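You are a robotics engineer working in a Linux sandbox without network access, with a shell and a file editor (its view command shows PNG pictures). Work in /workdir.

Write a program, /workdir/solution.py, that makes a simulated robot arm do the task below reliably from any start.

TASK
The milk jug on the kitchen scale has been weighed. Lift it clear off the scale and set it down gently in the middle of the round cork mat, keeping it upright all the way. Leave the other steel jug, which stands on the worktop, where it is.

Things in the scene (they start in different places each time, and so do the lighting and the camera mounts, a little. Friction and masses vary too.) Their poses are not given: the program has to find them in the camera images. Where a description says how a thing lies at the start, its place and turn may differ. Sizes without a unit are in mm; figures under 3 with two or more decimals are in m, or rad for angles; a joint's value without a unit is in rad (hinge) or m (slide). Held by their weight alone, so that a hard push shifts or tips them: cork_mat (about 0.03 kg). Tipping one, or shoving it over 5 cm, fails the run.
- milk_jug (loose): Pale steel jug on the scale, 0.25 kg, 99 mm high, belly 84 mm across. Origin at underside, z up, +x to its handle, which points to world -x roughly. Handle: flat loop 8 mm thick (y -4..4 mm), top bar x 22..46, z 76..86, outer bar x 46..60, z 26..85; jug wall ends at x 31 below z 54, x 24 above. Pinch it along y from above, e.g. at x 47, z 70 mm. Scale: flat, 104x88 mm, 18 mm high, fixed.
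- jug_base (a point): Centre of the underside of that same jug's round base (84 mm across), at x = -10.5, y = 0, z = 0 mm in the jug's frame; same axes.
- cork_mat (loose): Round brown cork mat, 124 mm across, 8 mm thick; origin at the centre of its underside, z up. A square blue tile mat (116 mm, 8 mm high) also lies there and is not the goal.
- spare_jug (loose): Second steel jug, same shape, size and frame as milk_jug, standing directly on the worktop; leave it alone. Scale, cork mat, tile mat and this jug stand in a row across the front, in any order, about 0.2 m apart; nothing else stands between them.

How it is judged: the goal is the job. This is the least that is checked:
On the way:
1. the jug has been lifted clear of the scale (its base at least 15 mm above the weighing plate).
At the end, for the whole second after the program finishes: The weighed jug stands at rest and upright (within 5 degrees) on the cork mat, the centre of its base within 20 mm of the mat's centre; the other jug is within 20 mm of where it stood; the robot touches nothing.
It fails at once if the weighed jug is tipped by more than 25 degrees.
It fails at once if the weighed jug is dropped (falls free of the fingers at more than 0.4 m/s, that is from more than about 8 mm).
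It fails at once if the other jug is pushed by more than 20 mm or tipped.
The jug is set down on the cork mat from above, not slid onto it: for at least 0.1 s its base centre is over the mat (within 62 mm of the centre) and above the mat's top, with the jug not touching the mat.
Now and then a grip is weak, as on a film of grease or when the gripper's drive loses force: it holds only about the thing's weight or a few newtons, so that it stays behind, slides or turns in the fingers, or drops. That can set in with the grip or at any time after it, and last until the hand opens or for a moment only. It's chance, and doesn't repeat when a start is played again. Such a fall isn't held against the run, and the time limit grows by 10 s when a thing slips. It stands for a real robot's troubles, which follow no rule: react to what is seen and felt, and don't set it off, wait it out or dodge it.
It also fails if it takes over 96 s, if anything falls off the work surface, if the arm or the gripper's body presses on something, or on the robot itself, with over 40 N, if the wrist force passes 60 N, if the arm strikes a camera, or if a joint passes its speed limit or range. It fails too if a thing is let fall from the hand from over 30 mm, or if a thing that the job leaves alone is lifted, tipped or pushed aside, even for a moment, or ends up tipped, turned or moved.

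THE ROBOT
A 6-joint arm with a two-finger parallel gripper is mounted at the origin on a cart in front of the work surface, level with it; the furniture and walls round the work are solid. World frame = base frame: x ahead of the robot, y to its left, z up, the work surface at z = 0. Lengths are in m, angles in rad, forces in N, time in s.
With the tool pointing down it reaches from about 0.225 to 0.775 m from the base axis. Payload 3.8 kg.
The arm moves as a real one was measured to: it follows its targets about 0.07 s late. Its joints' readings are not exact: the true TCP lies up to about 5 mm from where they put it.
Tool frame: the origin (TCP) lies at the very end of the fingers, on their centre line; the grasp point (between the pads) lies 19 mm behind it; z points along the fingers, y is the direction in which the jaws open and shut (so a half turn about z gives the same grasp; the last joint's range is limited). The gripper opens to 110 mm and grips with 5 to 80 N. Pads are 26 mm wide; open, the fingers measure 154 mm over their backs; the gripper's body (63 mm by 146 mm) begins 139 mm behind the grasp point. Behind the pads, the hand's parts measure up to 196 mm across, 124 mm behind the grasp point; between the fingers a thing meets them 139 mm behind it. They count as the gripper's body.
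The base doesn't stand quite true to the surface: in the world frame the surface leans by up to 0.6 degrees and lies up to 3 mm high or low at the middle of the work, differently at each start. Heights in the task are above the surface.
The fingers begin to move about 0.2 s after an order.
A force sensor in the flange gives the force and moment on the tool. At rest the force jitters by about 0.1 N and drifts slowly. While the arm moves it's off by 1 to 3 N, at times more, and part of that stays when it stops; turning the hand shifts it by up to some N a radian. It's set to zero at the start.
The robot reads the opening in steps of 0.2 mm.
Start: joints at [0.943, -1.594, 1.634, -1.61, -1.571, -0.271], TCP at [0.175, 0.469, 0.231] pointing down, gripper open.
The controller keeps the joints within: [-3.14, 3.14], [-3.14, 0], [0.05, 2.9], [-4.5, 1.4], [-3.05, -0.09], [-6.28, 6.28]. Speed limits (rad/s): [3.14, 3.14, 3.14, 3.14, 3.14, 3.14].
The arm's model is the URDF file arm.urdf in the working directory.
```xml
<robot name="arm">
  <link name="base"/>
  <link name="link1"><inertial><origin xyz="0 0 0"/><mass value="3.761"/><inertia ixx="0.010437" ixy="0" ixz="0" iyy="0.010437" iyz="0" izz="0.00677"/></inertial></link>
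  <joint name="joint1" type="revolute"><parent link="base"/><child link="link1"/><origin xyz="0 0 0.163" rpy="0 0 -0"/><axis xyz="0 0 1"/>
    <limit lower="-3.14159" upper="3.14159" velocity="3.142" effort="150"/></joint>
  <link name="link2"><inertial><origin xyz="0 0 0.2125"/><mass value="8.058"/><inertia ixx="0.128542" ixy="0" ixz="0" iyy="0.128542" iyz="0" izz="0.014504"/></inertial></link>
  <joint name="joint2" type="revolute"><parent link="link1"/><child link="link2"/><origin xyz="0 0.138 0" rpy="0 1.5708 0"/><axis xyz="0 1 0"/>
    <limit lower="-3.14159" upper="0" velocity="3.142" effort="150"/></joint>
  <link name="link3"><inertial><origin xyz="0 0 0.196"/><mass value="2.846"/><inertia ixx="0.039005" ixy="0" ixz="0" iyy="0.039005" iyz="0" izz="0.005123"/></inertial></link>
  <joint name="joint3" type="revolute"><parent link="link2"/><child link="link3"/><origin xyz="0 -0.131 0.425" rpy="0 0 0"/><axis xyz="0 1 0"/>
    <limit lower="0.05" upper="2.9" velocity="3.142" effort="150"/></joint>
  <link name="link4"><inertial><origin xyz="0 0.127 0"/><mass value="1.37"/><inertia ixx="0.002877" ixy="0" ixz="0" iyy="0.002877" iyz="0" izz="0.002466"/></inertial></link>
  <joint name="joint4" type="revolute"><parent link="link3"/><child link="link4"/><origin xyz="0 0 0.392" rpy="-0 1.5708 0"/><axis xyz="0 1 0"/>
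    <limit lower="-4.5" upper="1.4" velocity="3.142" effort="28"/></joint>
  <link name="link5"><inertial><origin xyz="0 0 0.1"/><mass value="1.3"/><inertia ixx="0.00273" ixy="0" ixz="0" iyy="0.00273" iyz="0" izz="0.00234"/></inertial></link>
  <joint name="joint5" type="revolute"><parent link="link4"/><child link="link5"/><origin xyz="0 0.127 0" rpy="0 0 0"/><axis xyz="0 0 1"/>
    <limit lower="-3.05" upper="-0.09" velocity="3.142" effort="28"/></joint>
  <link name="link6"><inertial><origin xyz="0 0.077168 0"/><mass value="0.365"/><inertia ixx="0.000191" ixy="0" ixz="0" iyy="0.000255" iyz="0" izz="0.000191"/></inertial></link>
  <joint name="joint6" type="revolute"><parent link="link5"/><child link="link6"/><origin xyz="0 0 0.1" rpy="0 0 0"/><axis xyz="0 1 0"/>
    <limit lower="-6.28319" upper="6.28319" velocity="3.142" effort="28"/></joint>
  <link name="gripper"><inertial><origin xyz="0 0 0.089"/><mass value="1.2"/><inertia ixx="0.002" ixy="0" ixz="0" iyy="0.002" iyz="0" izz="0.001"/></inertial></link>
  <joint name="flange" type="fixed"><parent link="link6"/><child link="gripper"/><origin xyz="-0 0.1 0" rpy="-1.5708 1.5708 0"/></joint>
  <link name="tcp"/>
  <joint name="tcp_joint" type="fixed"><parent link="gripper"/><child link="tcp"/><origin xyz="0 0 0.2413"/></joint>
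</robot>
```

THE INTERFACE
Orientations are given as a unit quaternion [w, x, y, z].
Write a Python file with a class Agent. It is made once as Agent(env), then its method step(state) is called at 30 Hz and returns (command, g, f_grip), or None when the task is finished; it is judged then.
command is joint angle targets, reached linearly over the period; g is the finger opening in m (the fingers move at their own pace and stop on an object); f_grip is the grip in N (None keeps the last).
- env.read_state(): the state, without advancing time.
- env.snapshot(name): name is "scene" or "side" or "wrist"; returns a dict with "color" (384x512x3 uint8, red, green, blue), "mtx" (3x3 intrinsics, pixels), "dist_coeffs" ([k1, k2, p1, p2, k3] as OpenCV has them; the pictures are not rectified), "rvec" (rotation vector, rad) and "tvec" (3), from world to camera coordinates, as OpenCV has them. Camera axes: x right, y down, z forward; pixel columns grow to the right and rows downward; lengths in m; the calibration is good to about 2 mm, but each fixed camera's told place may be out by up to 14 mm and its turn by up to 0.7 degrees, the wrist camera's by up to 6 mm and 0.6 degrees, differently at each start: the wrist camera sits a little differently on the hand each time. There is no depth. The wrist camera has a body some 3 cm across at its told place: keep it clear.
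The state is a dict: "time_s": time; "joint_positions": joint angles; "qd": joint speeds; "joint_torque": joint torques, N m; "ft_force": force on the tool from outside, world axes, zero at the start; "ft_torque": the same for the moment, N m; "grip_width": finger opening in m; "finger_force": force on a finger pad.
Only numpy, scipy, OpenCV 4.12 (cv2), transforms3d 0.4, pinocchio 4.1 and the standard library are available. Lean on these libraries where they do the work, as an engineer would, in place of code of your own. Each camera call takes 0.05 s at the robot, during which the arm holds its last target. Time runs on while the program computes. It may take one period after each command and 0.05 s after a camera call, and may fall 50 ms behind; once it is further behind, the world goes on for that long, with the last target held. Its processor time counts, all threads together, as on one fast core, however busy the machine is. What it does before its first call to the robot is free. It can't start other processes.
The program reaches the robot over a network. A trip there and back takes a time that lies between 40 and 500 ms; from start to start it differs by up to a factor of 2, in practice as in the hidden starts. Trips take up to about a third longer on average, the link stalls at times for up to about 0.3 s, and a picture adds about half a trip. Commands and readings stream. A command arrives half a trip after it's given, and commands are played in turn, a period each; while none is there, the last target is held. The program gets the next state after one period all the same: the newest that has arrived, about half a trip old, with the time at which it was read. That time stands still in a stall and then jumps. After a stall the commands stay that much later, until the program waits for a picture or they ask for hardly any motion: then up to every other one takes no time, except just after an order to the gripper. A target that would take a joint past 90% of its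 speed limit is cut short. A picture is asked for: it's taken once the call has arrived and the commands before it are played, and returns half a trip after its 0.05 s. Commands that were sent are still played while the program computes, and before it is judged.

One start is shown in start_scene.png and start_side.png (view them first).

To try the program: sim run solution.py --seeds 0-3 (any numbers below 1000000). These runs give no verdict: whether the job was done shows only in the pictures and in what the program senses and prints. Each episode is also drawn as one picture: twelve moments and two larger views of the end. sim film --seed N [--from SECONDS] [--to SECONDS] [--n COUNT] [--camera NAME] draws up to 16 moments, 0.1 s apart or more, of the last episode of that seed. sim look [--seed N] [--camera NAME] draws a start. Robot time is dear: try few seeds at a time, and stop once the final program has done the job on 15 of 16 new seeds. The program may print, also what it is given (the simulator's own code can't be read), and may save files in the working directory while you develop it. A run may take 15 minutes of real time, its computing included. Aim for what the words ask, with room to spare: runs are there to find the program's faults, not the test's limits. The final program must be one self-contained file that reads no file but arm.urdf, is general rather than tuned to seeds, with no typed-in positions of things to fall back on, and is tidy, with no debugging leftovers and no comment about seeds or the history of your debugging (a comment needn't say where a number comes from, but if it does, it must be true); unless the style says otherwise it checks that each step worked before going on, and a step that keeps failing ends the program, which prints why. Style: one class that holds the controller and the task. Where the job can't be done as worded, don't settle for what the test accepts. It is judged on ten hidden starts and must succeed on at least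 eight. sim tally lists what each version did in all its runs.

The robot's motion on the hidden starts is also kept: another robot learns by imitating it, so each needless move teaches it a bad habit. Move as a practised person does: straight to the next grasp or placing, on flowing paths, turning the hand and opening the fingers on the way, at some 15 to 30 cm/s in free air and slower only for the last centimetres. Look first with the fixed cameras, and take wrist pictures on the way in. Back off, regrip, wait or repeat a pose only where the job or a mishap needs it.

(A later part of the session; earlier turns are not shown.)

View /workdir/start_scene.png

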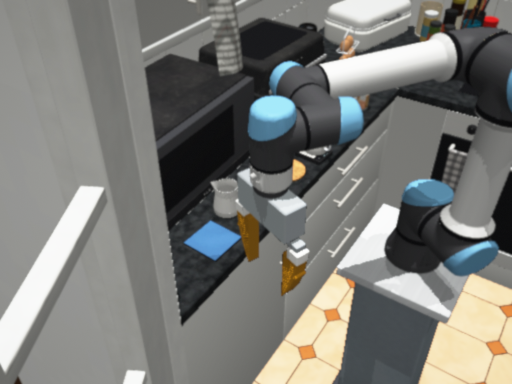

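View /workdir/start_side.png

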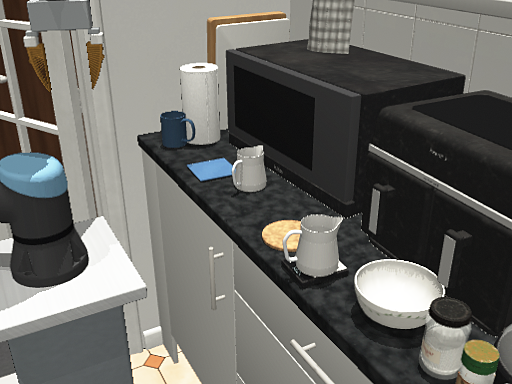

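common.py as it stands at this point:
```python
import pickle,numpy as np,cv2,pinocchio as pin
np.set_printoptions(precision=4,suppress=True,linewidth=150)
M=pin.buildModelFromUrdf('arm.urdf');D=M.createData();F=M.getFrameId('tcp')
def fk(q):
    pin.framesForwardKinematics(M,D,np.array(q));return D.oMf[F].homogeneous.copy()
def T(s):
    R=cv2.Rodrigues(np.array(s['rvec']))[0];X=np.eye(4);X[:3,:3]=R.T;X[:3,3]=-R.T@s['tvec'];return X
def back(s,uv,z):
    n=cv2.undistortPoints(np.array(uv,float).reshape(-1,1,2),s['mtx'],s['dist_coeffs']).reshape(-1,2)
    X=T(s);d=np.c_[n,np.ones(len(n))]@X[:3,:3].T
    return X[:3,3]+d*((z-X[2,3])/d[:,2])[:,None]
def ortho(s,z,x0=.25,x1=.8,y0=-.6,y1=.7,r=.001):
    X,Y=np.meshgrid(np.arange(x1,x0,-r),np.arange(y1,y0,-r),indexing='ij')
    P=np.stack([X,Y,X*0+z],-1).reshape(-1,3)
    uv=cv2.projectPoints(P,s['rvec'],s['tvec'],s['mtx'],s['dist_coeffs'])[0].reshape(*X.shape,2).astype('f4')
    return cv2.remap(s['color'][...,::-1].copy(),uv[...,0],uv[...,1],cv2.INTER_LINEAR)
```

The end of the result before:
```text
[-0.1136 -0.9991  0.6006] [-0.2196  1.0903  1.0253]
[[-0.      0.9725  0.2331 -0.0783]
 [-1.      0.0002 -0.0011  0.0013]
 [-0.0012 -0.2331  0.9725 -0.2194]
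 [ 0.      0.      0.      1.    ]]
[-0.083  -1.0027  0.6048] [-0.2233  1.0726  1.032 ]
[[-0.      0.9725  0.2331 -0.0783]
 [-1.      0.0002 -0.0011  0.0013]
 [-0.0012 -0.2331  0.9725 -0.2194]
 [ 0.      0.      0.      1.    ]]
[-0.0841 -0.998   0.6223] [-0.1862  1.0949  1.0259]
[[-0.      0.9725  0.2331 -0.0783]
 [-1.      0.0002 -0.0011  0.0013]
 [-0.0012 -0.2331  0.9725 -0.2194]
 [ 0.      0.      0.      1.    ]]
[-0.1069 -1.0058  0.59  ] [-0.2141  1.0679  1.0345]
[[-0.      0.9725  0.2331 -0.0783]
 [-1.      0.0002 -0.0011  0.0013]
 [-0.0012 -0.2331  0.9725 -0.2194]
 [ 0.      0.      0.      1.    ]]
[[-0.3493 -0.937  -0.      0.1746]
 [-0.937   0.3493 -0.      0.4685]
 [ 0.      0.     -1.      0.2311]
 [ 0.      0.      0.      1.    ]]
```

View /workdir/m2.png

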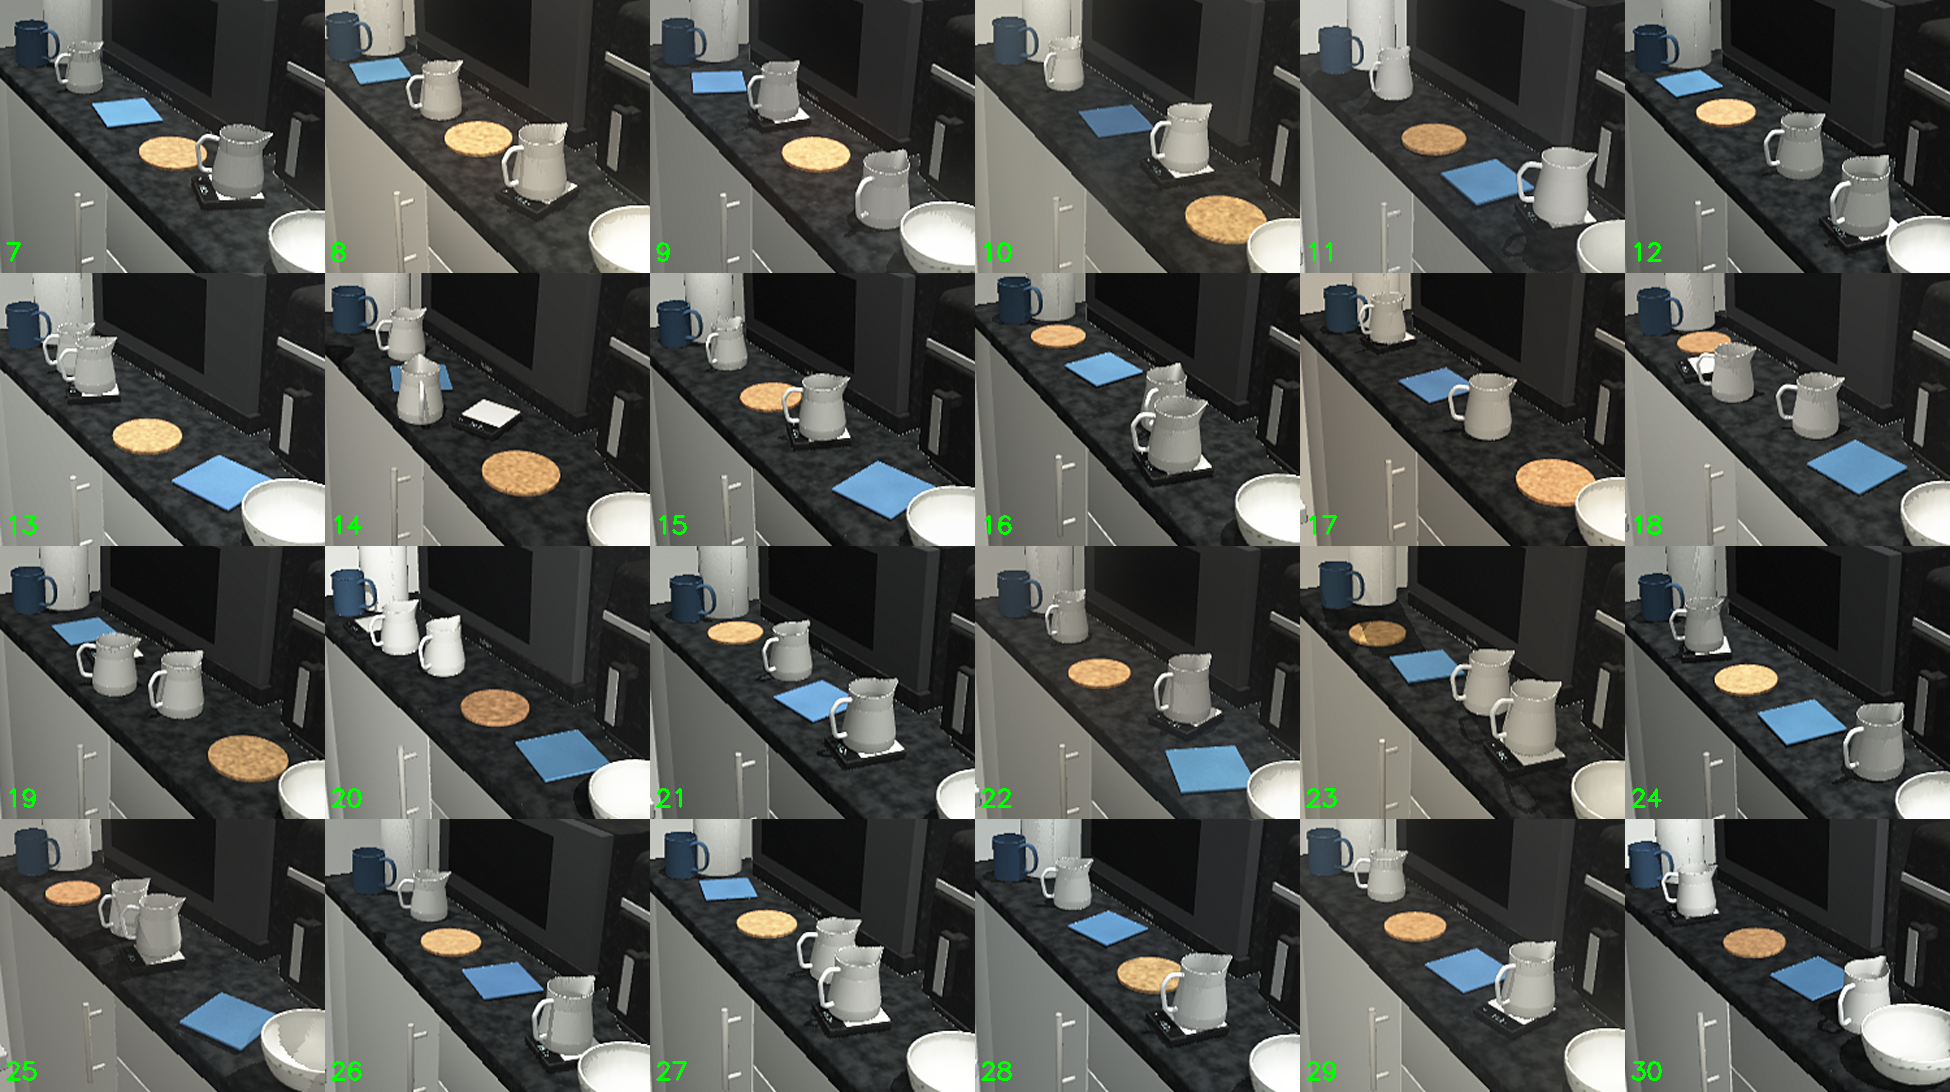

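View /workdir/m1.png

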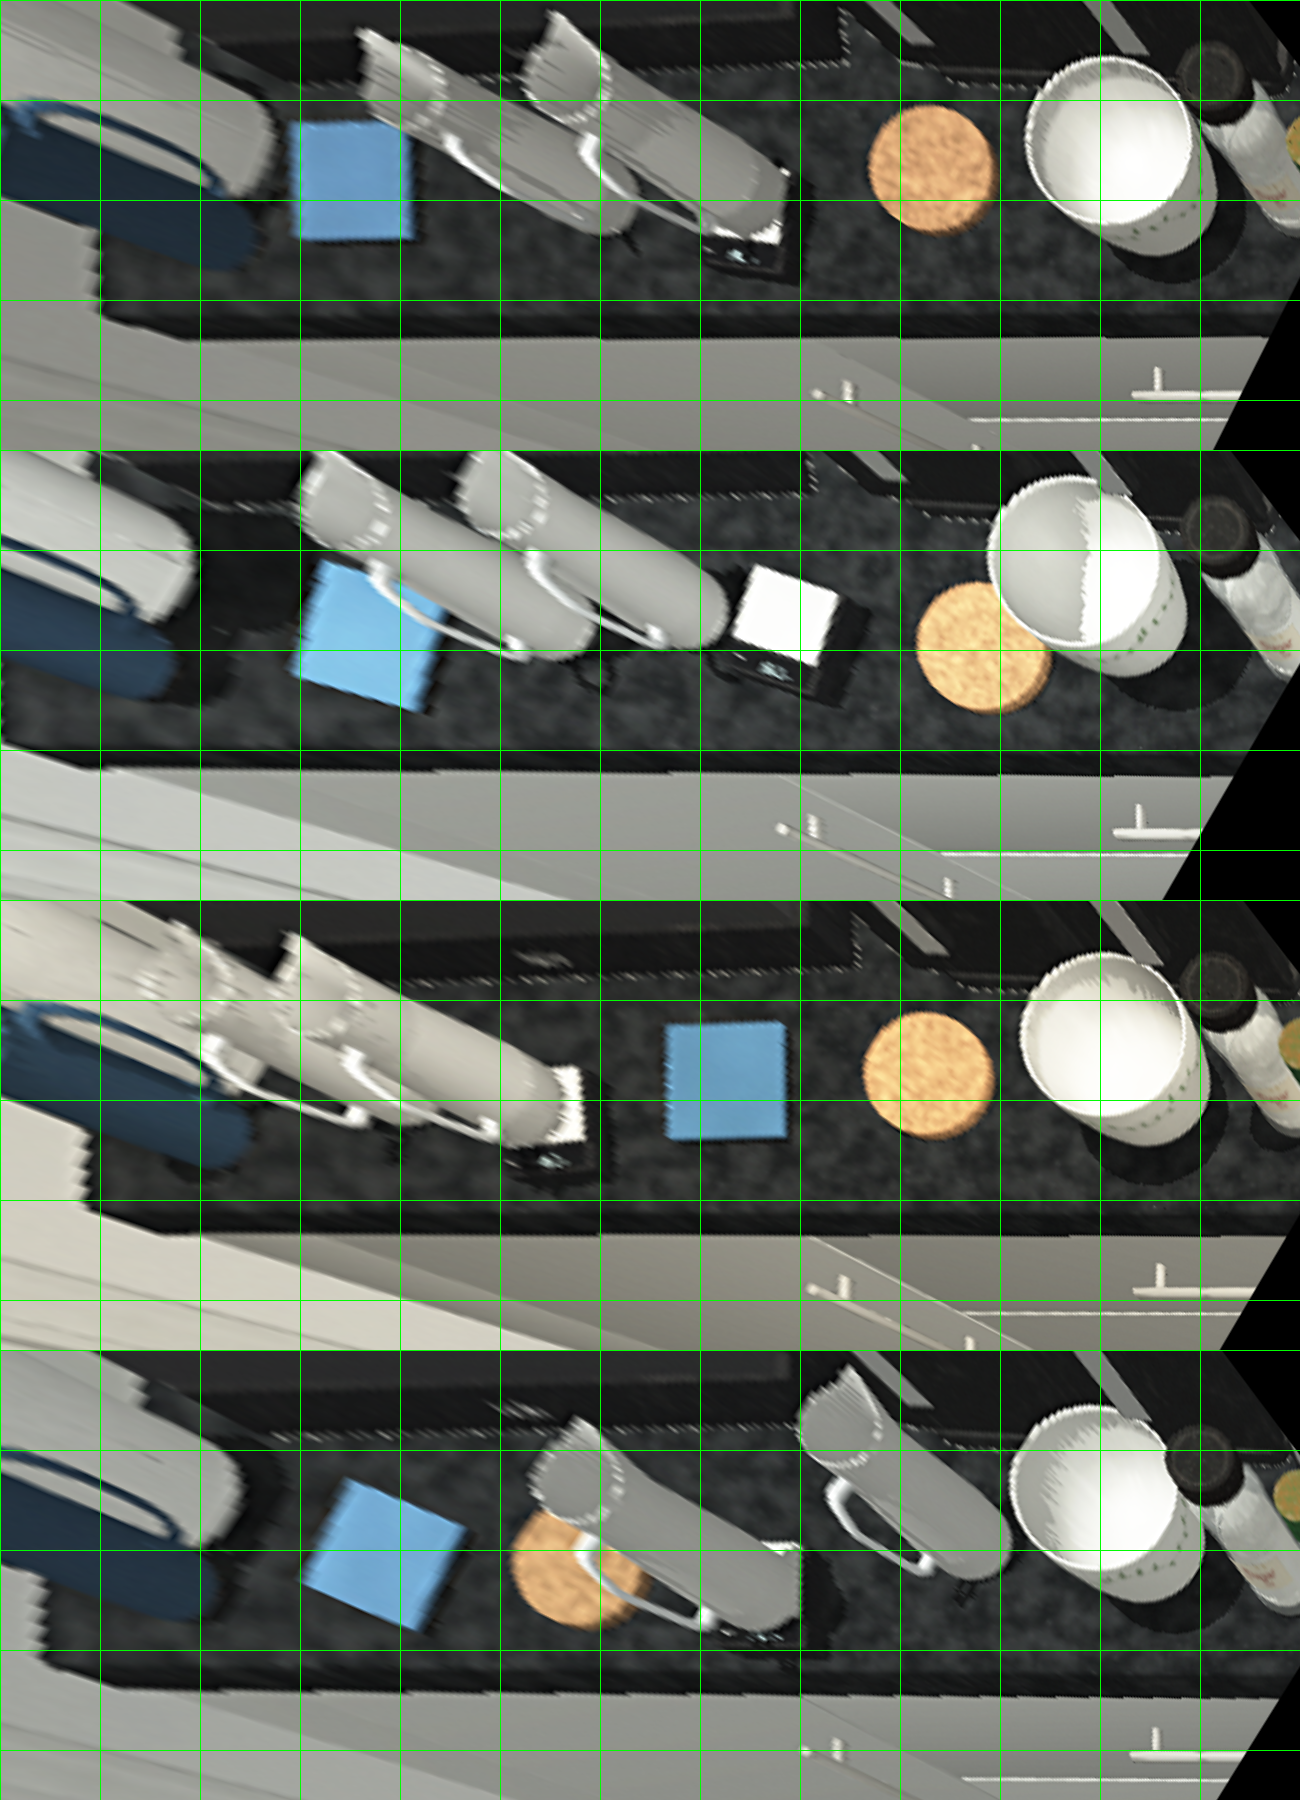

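```bash
cd /workdir; cat > probe2.py <<'E'
import numpy as np, pickle, os, pinocchio as pin
class Agent:
    def __init__(s, env):
        s.env=env; s.M=pin.buildModelFromUrdf('arm.urdf'); s.D=s.M.createData(); s.F=s.M.getFrameId('tcp'); s.gen=None; s.g=.11; s.out=[]
    def fk(s,q):
        pin.framesForwardKinematics(s.M,s.D,q); return s.D.oMf[s.F].copy()
    def ik(s,p,a):
        c,n=np.cos(a),np.sin(a); X=pin.SE3(np.array([[c,n,0],[n,-c,0],[0,0,-1.]]),p); q=s.q.copy()
        for _ in range(5):
            e=pin.log6(s.fk(q).actInv(X)).vector
            q=q+np.linalg.solve(pin.computeFrameJacobian(s.M,s.D,q,s.F),e)
        return q
    def move(s,p,a,T):
        X=s.fk(s.q);p0=X.translation.copy();a0=np.arctan2(X.rotation[1,0],X.rotation[0,0]);n=int(T*30)
        for i in range(1,n+1):
            u=i/n;u=u**3*(10-15*u+6*u*u); s.q=s.ik(p0+(np.array(p)-p0)*u,a0+(a-a0)*u); yield
        for i in range(6): yield
    def snap(s,*names):
        for n in names:
            d=s.env.snapshot(n); d['name']=n; d['state']=s.env.read_state(); d['qc']=s.q.copy(); s.out.append(d)
    def run(s):
        s.snap('side','wrist')
        yield from s.move([.42,.1,.27],0,2.2); s.snap('wrist','scene')
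        yield from s.move([.45,.02,.18],0,1); s.snap('wrist')
        yield from s.move([.47,-.09,.18],0,1); s.snap('wrist')
        s.g=.06
        yield from s.move([.36,.02,.13],0,1.2); s.snap('wrist')
        s.g=0.008
        yield from s.move([.45,-.28,.15],0,1.6); s.snap('wrist')
        pickle.dump(s.out,open('data/w0.pkl','wb'))
    def step(s, st):
        s.st=st
        if s.gen is None: s.q=np.array(st['joint_positions']); s.gen=s.run()
        try: next(s.gen)
        except StopIteration: return None
        return s.q,s.g,20
E
sim run probe2.py --seeds 2; python -c "
from common import *
L=pickle.load(open('data/w0.pkl','rb'))
I=[d['color'][...,::-1] for d in L]
for d in L: print(d['name'],d['state']['time_s'],d['state']['grip_width'],d['state']['ft_force'],d['state']['ft_torque'],fk(d['state']['joint_positions'])[:3,3], (np.linalg.inv(fk(d['qc']))@T(d))[:3,3])
cv2.imwrite('m1.png',cv2.resize(np.vstack([np.hstack(I[2:5]),np.hstack(I[5:8])]),None,fx=1.25,fy=1.25))
print(np.abs(cv2.imread('pics/look_4.png').astype(int)-I[0]).mean())
"
```

View /workdir/m1.png

```text
seed 2: ran (16.38 s)
  peaks (forces smoothed over 0.04 s; joint_speed as a share of its limit): {'wrist_N': 3.49, 'joint_speed': 0.82}
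seed 2 drawn, picture: /workdir/pics/film_5_2.png
1 run
side 0.5333 0.110532 [ 0.1271 -0.0168  0.1192] [0.0007 0.0043 0.0007] [0.1746 0.4685 0.2311] [ 1.4685 -0.2725 -0.3737]
wrist 1.4167 0.110532 [ 0.2144  0.0016 -0.0352] [ 0.0015 -0.0056 -0.0086] [0.1746 0.4685 0.2311] [-0.0783  0.0013 -0.2194]
wrist 4.6833 0.10992800000000001 [-1.6257  3.0362  0.1646] [-0.0522 -0.0271 -0.0314] [0.42 0.1  0.27] [-0.0783  0.0013 -0.2194]
scene 5.575 0.10992800000000001 [-1.6323  3.0812  0.2536] [-0.0518 -0.0217 -0.0379] [0.42 0.1  0.27] [-0.6433 -0.9726 -0.762 ]
wrist 7.6917 0.10992800000000001 [-2.1057  3.2206  0.5363] [-0.054  -0.0261 -0.033 ] [0.45 0.02 0.18] [-0.0783  0.0013 -0.2194]
wrist 9.7417 0.10992800000000001 [-1.5275  2.9412 -0.043 ] [-0.0599 -0.0211 -0.0366] [ 0.47 -0.09  0.18] [-0.0783  0.0013 -0.2194]
wrist 11.9667 0.05994700000000001 [-1.4046  2.6959 -0.043 ] [-0.0432 -0.0212 -0.0203] [0.36 0.02 0.13] [-0.0783  0.0013 -0.2194]
wrist 14.7833 0.008003000000000001 [-1.6437  3.2038 -0.192 ] [-0.0614 -0.022  -0.0356] [ 0.45 -0.28  0.15] [-0.0783  0.0013 -0.2193]
0.5823940700954862
```

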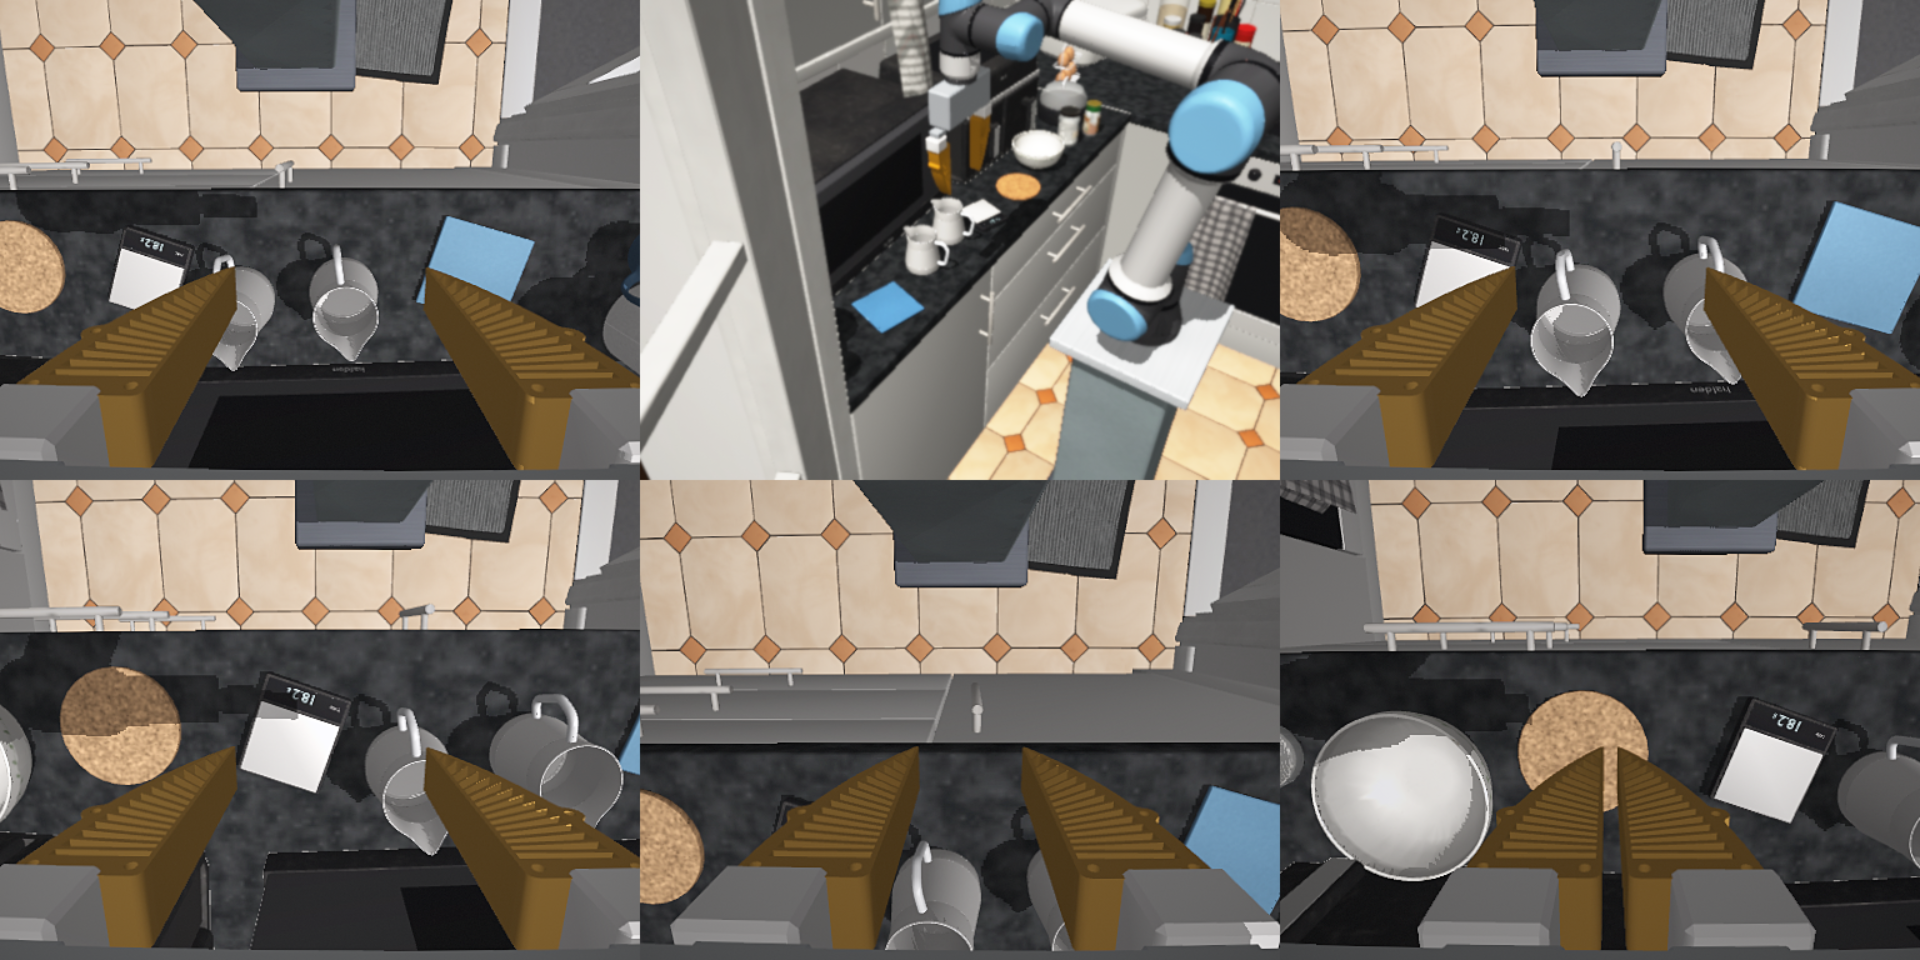

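```bash
cd /workdir; python -c "
from common import *
L=pickle.load(open('data/w0.pkl','rb'))
I=[d['color'][...,::-1] for d in L]
z=lambda i,x,y,w,h,f: cv2.resize(i[y:y+h,x:x+w],None,fx=f,fy=f,interpolation=cv2.INTER_CUBIC)
cv2.imwrite('m1.png',np.vstack([np.hstack([z(I[4],160,190,200,135,4),z(I[5],312,145,200,135,4)]),np.hstack([z(I[0],215,150,100,80,8),z(I[5],160,140,200,160,4)])]))
"
```

View /workdir/m1.png

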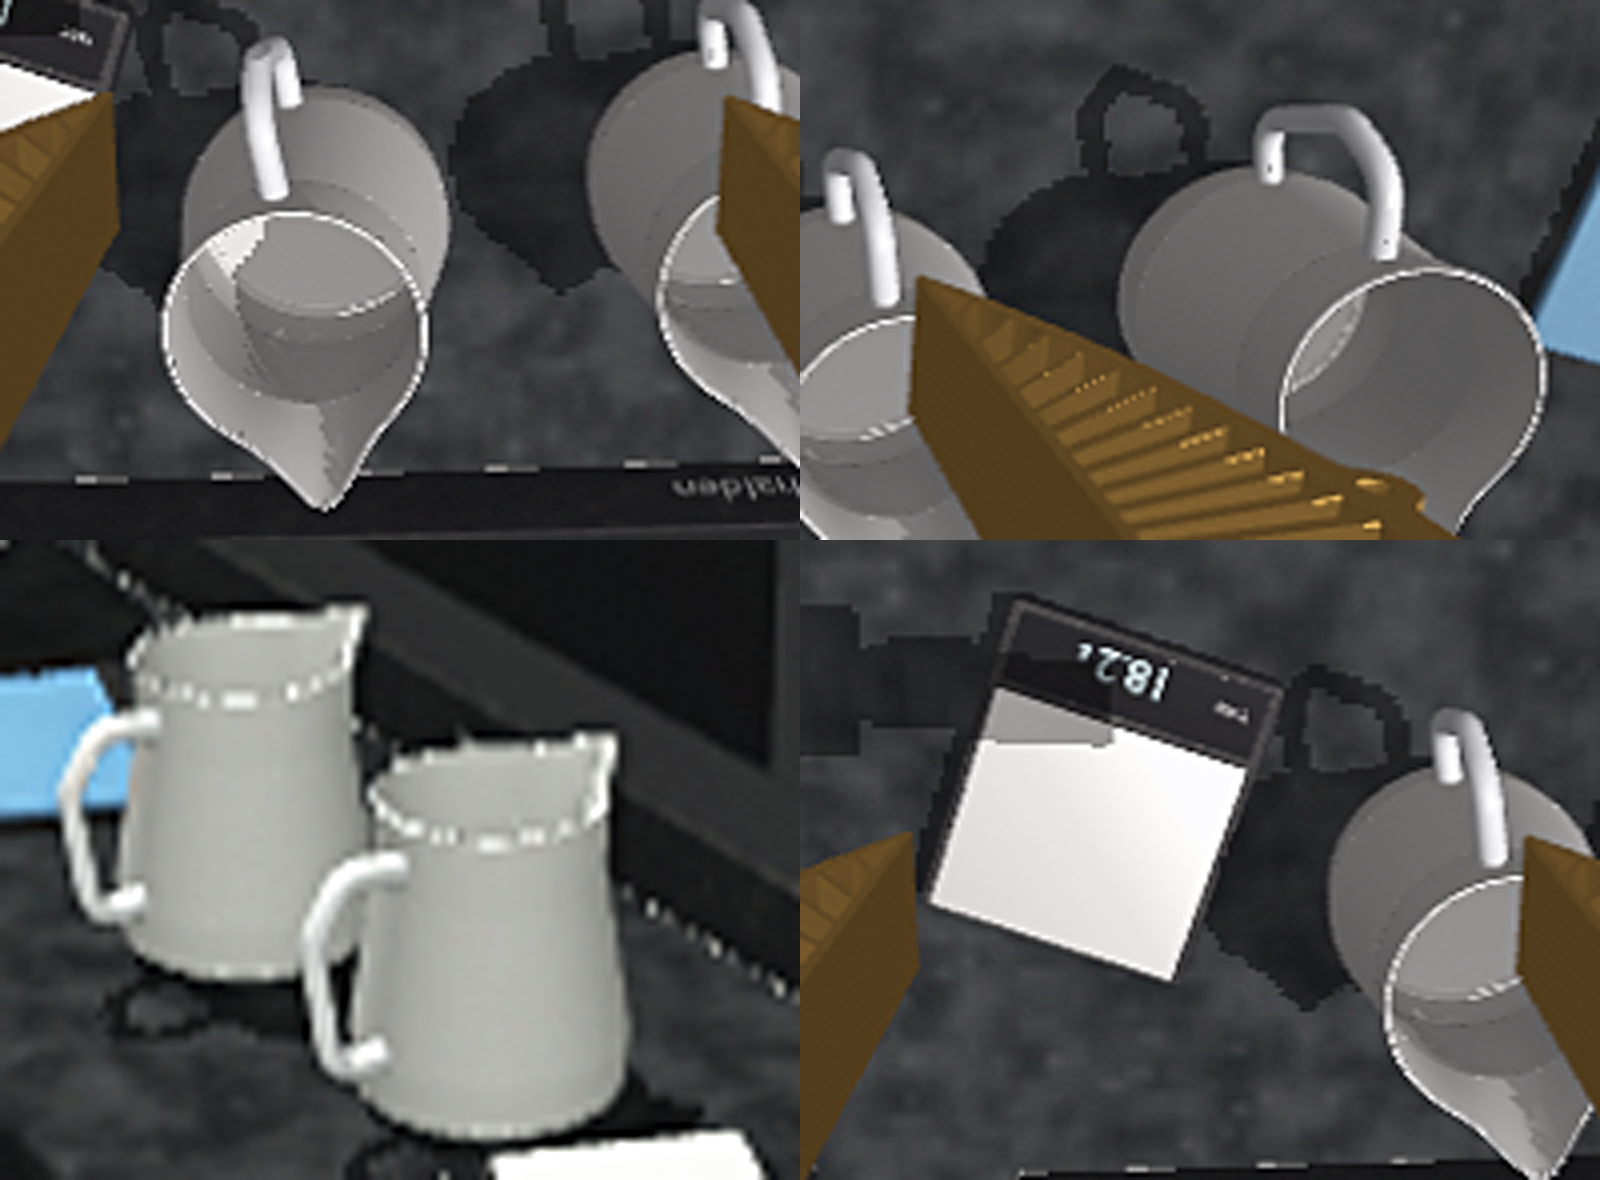

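```bash
cd /workdir; cat > meas.py <<'E'
from common import *
L=pickle.load(open('data/w0.pkl','rb'))
c=lambda p,x,y,f,ox=0,oy=0:((np.array(p,float)-[ox,oy]+.5)/f-.5+[x,y])
A=lambda p:c(p,160,190,4); B=lambda p:c(p,312,145,4,800,0); Dd=lambda p:c(p,160,140,4,800,540)
def tri(*obs):
    a=np.zeros((3,3));b=np.zeros(3)
    for s,uv in obs:
        o=T(s)[:3,3];d=back(s,uv,0)[0]-o;d/=np.linalg.norm(d);P=np.eye(3)-np.outer(d,d);a+=P;b+=P@o
    return np.linalg.solve(a,b)
print('spout',tri((L[4],A([323,510])),(L[5],Dd([1543,1178]))))
print('top attach',tri((L[4],A([273,190])),(L[5],Dd([1494,858]))))
print('low attach',tri((L[4],A([290,98])),(L[5],Dd([1450,776]))))
print('plate',back(L[5],Dd([[997,687],[1246,768],[1171,979],[931,902]]),.018))
print('body',back(L[5],Dd([[1013,597],[1287,688]]),.016))
g=L[4]['color'].mean(2).astype('f4'); 
for z in (.09,.095,.1):print(z,back(L[4],A([[165,330],[428,335],[295,212],[323,510]]),z))
print(back(L[4],A([[183,225],[449,220],[315,86]]),.012))
O=[ortho(L[k],.094,.40,.60,y0,y0+.16,.00025) for k,y0 in((4,-.06),(5,-.06),(2,.05))]
cv2.imwrite('m1.png',np.hstack(O))
I=[d['color'][...,::-1] for d in L]
z=lambda i,x,y,w,h,f: cv2.resize(i[y:y+h,x:x+w],None,fx=f,fy=f,interpolation=cv2.INTER_NEAREST)
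def pj(s,P): return cv2.projectPoints(np.array(P,float),s['rvec'],s['tvec'],s['mtx'],s['dist_coeffs'])[0].reshape(-1,2)
O=[]
for s in [L[5],L[6],L[7]]+[dict(pickle.load(open(f'data/p{i}.pkl','rb'))['wrist'],state=pickle.load(open(f'data/p{i}.pkl','rb'))['state']) for i in (0,2,3)]:
    X=fk(s['state']['joint_positions']);w=s['state']['grip_width']/2
    o=z(s['color'][...,::-1],156,190,200,110,4)
    for p in pj(s,[(X@[a,b,0,1])[:3] for a in(-.013,.013) for b in(-w,w)]):
        cv2.circle(o,tuple(((p-[156,190]+.5)*4).astype(int)),3,(0,255,0),-1)
    O.append(o)
cv2.imwrite('m2.png',np.vstack([np.hstack(O[k:k+2]) for k in (0,2,4)]))
E
python meas.py
```

View /workdir/m1.png

View /workdir/m2.png

```text
spout [ 0.5796 -0.0009  0.0991]
top attach [ 0.4979 -0.0139  0.0789]
low attach [ 0.4917 -0.0142  0.0182]
plate [[ 0.4643 -0.1512  0.018 ]
 [ 0.4893 -0.0764  0.018 ]
 [ 0.5583 -0.0995  0.018 ]
 [ 0.5325 -0.1743  0.018 ]]
body [[ 0.4375 -0.1458  0.016 ]
 [ 0.465  -0.0641  0.016 ]]
0.09 [[ 0.5326 -0.0421  0.09  ]
 [ 0.534   0.0269  0.09  ]
 [ 0.4995 -0.0073  0.09  ]
 [ 0.5864 -0.0014  0.09  ]]
0.095 [[ 0.53   -0.0411  0.095 ]
 [ 0.5314  0.0267  0.095 ]
 [ 0.4974 -0.0069  0.095 ]
 [ 0.583  -0.0011  0.095 ]]
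0.1 [[ 0.5274 -0.0401  0.1   ]
 [ 0.5287  0.0266  0.1   ]
 [ 0.4953 -0.0065  0.1   ]
 [ 0.5795 -0.0008  0.1   ]]
[[ 0.5362 -0.05    0.012 ]
 [ 0.5344  0.0354  0.012 ]
 [ 0.4896 -0.0068  0.012 ]]
```

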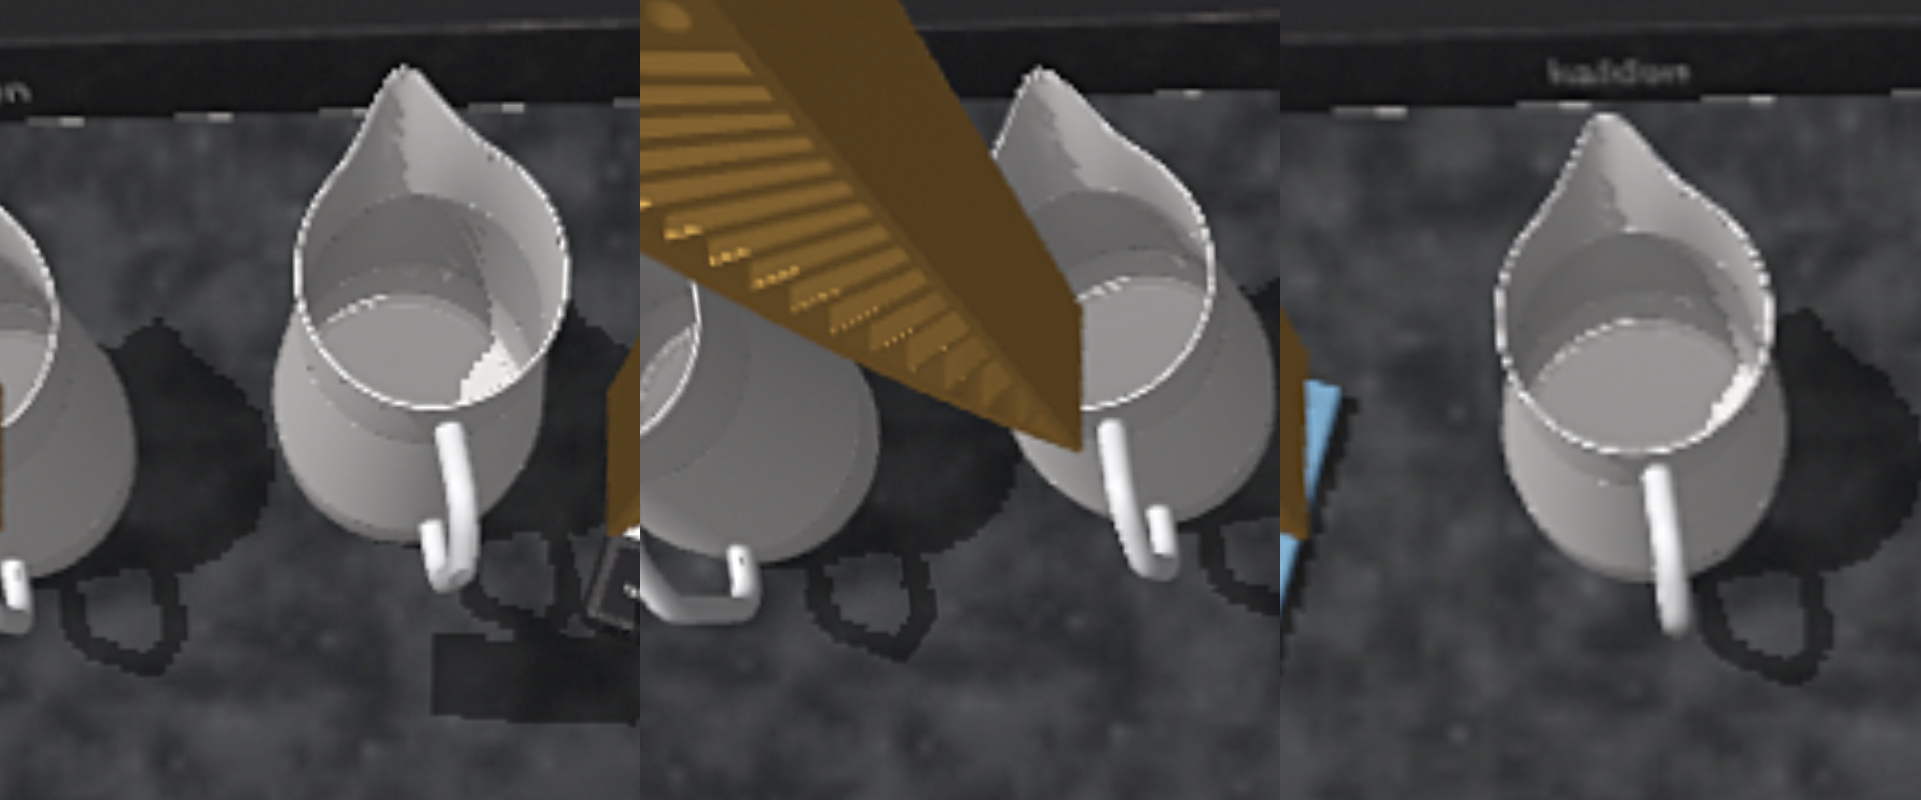

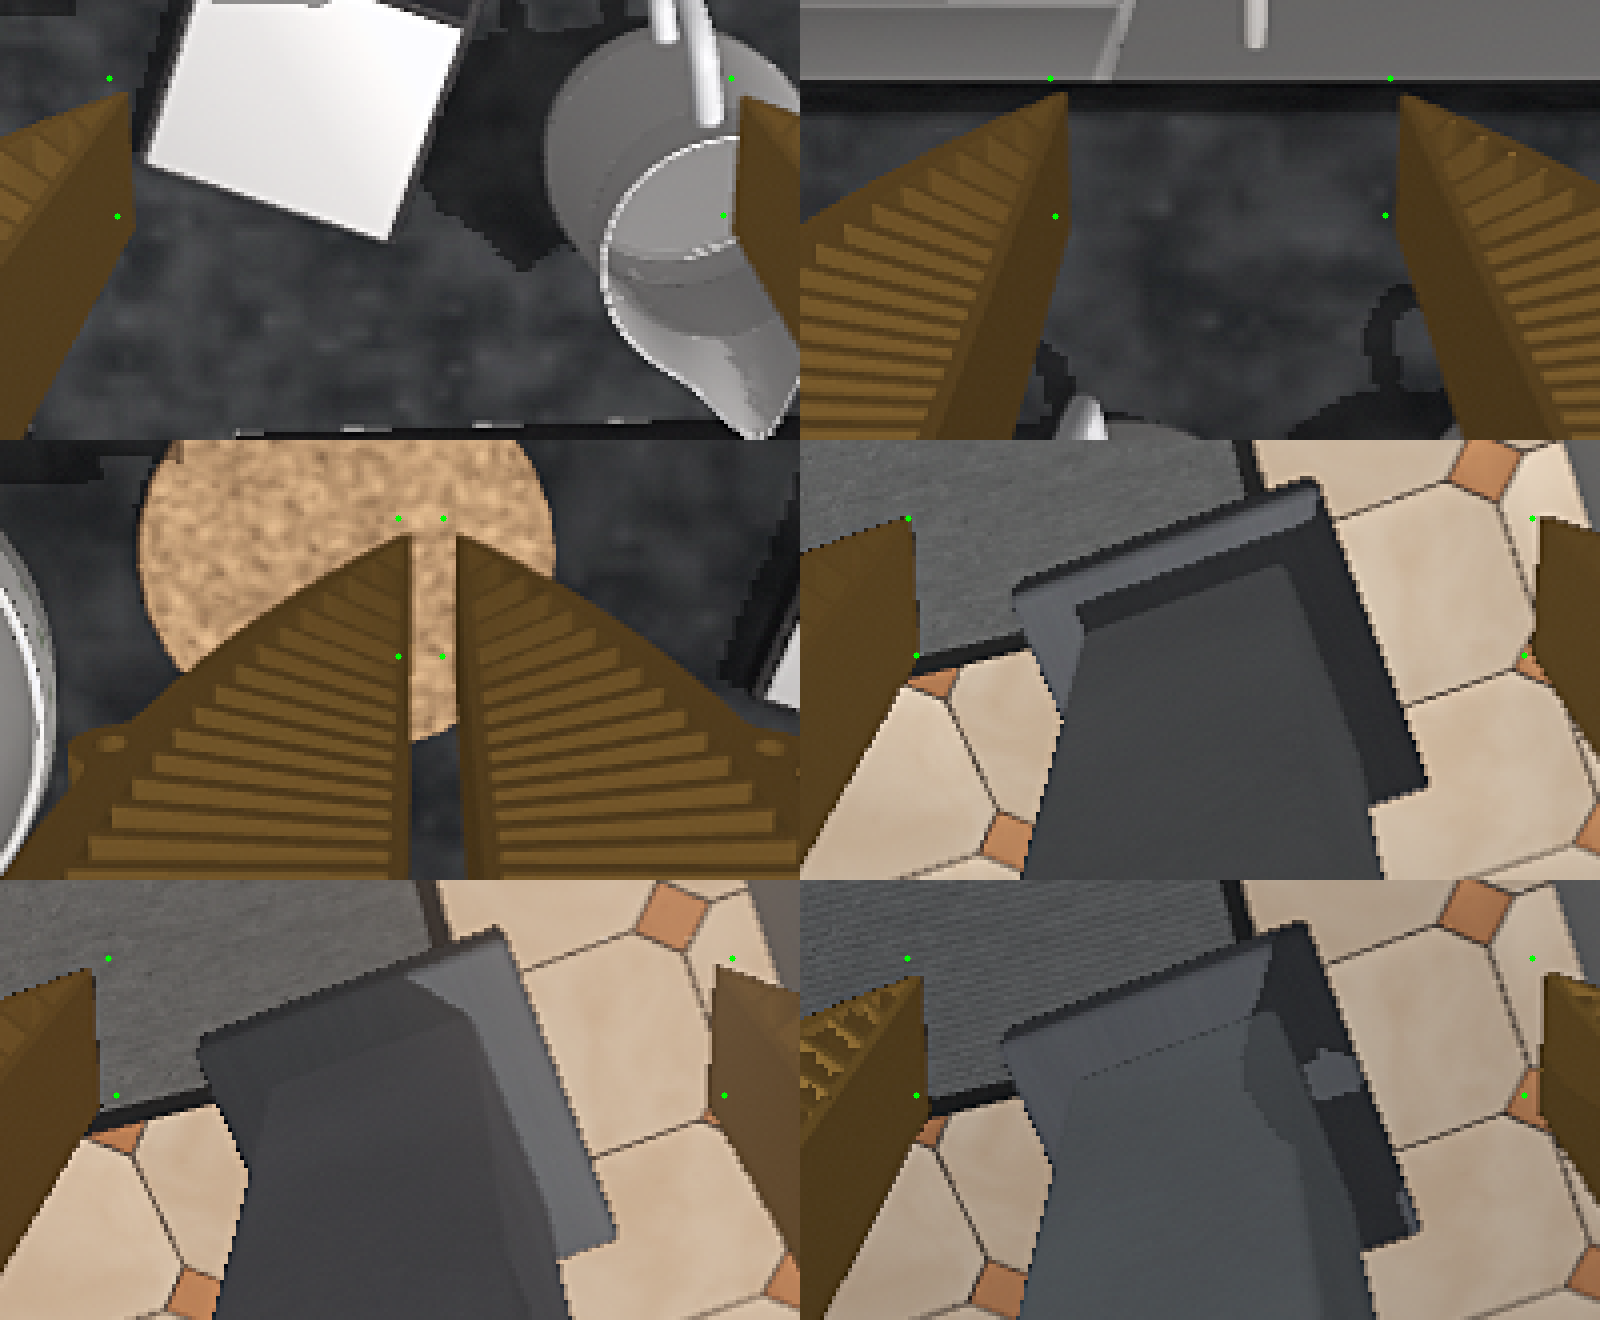

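```bash
cd /workdir; mkdir -p looks; for s in $(seq 1 6); do cp pics/look_$((2*s)).png looks/$s.png; done; for s in $(seq 7 30); do cp pics/look_$((s+7)).png looks/$s.png; done
time for s in $(seq 31 130); do f=$(sim look --seed $s --camera side | cut -d' ' -f2); cp $f looks/$s.png; done; ls looks | wc -l
```

```bash
cd /workdir; cat > fitmodel.py <<'E'
from common import *
from scipy.optimize import minimize
from scipy.ndimage import map_coordinates as mc
L=pickle.load(open('data/w0.pkl','rb'))
def pj(s,P): return cv2.projectPoints(np.array(P,float),s['rvec'],s['tvec'],s['mtx'],s['dist_coeffs'])[0].reshape(-1,2)
for s in L:
    g=np.log(s['color'].min(2)+10.).astype('f4'); s['r']=cv2.GaussianBlur(np.minimum(cv2.morphologyEx(g,cv2.MORPH_TOPHAT,np.ones((3,3))),.5),(0,0),.8)
ph=np.linspace(-np.pi,np.pi,120,endpoint=False)
def rim(p,m):
    b=np.exp(-np.abs(ph/m[2])**m[3]); r=m[0]+m[1]*b; a=ph+p[3]*.02
    return np.c_[p[0]+r*np.cos(a),p[1]+r*np.sin(a),p[2]+m[4]*b]/1000
def f(v):
    m=v[8:]*[1,1,.05,.2,1];c=0
    for k,p in((4,v[:4]),(5,v[:4]),(2,v[:4]),(2,v[4:8]),(4,v[4:8]),(5,v[4:8])):
        uv=pj(L[k],rim(p,m)); c-=mc(L[k]['r'],uv.T[::-1],order=1).mean()
    return c
v=np.array([531,-7,95,6, 520,121,95,6, 34,15,7,8,4.])
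for i in range(3):
    r=minimize(f,v,method='Powell');v=r.x;print(r.fun,v[:8],v[8:]*[1,1,.05,.2,1])
m=v[8:]*[1,1,.05,.2,1]
H=np.array([[34,0,82],[52,0,82],[65,0,72],[66,0,45],[56,0,22],[42,0,20.]])
O=[]
for k,x,y in((4,160,190),(5,312,145),(2,200,180)):
    o=cv2.resize(L[k]['color'][y:y+135,x:x+200,::-1],None,fx=4.5,fy=4.5,interpolation=cv2.INTER_CUBIC)
    for p in (v[:4],v[4:8]):
        a=p[3]*.02;z=p[2]-95
        P=[rim(p,m)[::2],np.c_[p[0]-H[:,0]*np.cos(a),p[1]-H[:,0]*np.sin(a),H[:,2]+z]/1000,np.c_[p[0]+42*np.cos(ph),p[1]+42*np.sin(ph),ph*0+z+10][::3]/1000,np.c_[p[0]+42*np.cos(ph),p[1]+42*np.sin(ph),ph*0+z][::3]/1000]
        for Q,col in zip(P,[(0,255,0),(0,0,255),(255,255,0),(0,255,255)]):
            for u in pj(L[k],Q): cv2.circle(o,tuple(((u-[x,y]+.5)*4.5).astype(int)),2,col,-1)
    O.append(o)
s=L[5];X=fk(s['state']['joint_positions']);w=s['state']['grip_width']/2
o=cv2.resize(s['color'][190:325,56:256,::-1],None,fx=4.5,fy=4.5)
for u in pj(s,[(X@[a,b,-z,1])[:3] for z in np.arange(0,.1,.01) for a,b in((.013,w),(-.013,w),(-.013,w+.25*z))]): cv2.circle(o,tuple(((u+[4,3.5]-[56,190]+.5)*4.5).astype(int)),2,(0,255,0),-1)
O.append(o)
cv2.imwrite('m1.png',np.vstack([np.hstack(O[:2]),np.hstack(O[2:])]))
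for i in range(4):
    d=pickle.load(open(f'data/p{i}.pkl','rb'));print(d['side']['mtx'][[0,0,1],[0,2,2]],d['wrist']['mtx'][[0,0,1],[0,2,2]],d['wrist']['dist_coeffs'])
E
python fitmodel.py
```

View /workdir/m1.png

```text
130

real	5m18.916s
user	0m3.416s
sys	0m1.094s
```

```text
-0.9096159 [533.976   -8.0127  90.1812   8.56   521.308  121.4832  91.4509   8.5999] [34.1938 16.9296  0.2616  1.379   2.0215]
-0.91189444 [534.3236  -8.0436  89.4731   8.6247 521.2843 121.435   91.5253   8.5909] [34.2027 15.3964  0.2772  1.4984  3.5168]
-0.9119036 [534.3289  -8.0437  89.4731   8.6242 521.2848 121.4363  91.5246   8.5901] [34.2027 15.3961  0.2772  1.4984  3.5168]
[548.3741 247.5662 188.0535] [323.643  259.1823 191.6343] [-0.0311  0.      0.      0.      0.    ]
[548.3741 247.5662 188.0535] [323.643  259.1823 191.6343] [-0.0311  0.      0.      0.      0.    ]
[548.3741 247.5662 188.0535] [323.643  259.1823 191.6343] [-0.0311  0.      0.      0.      0.    ]
[548.3741 247.5662 188.0535] [323.643  259.1823 191.6343] [-0.0311  0.      0.      0.      0.    ]
```

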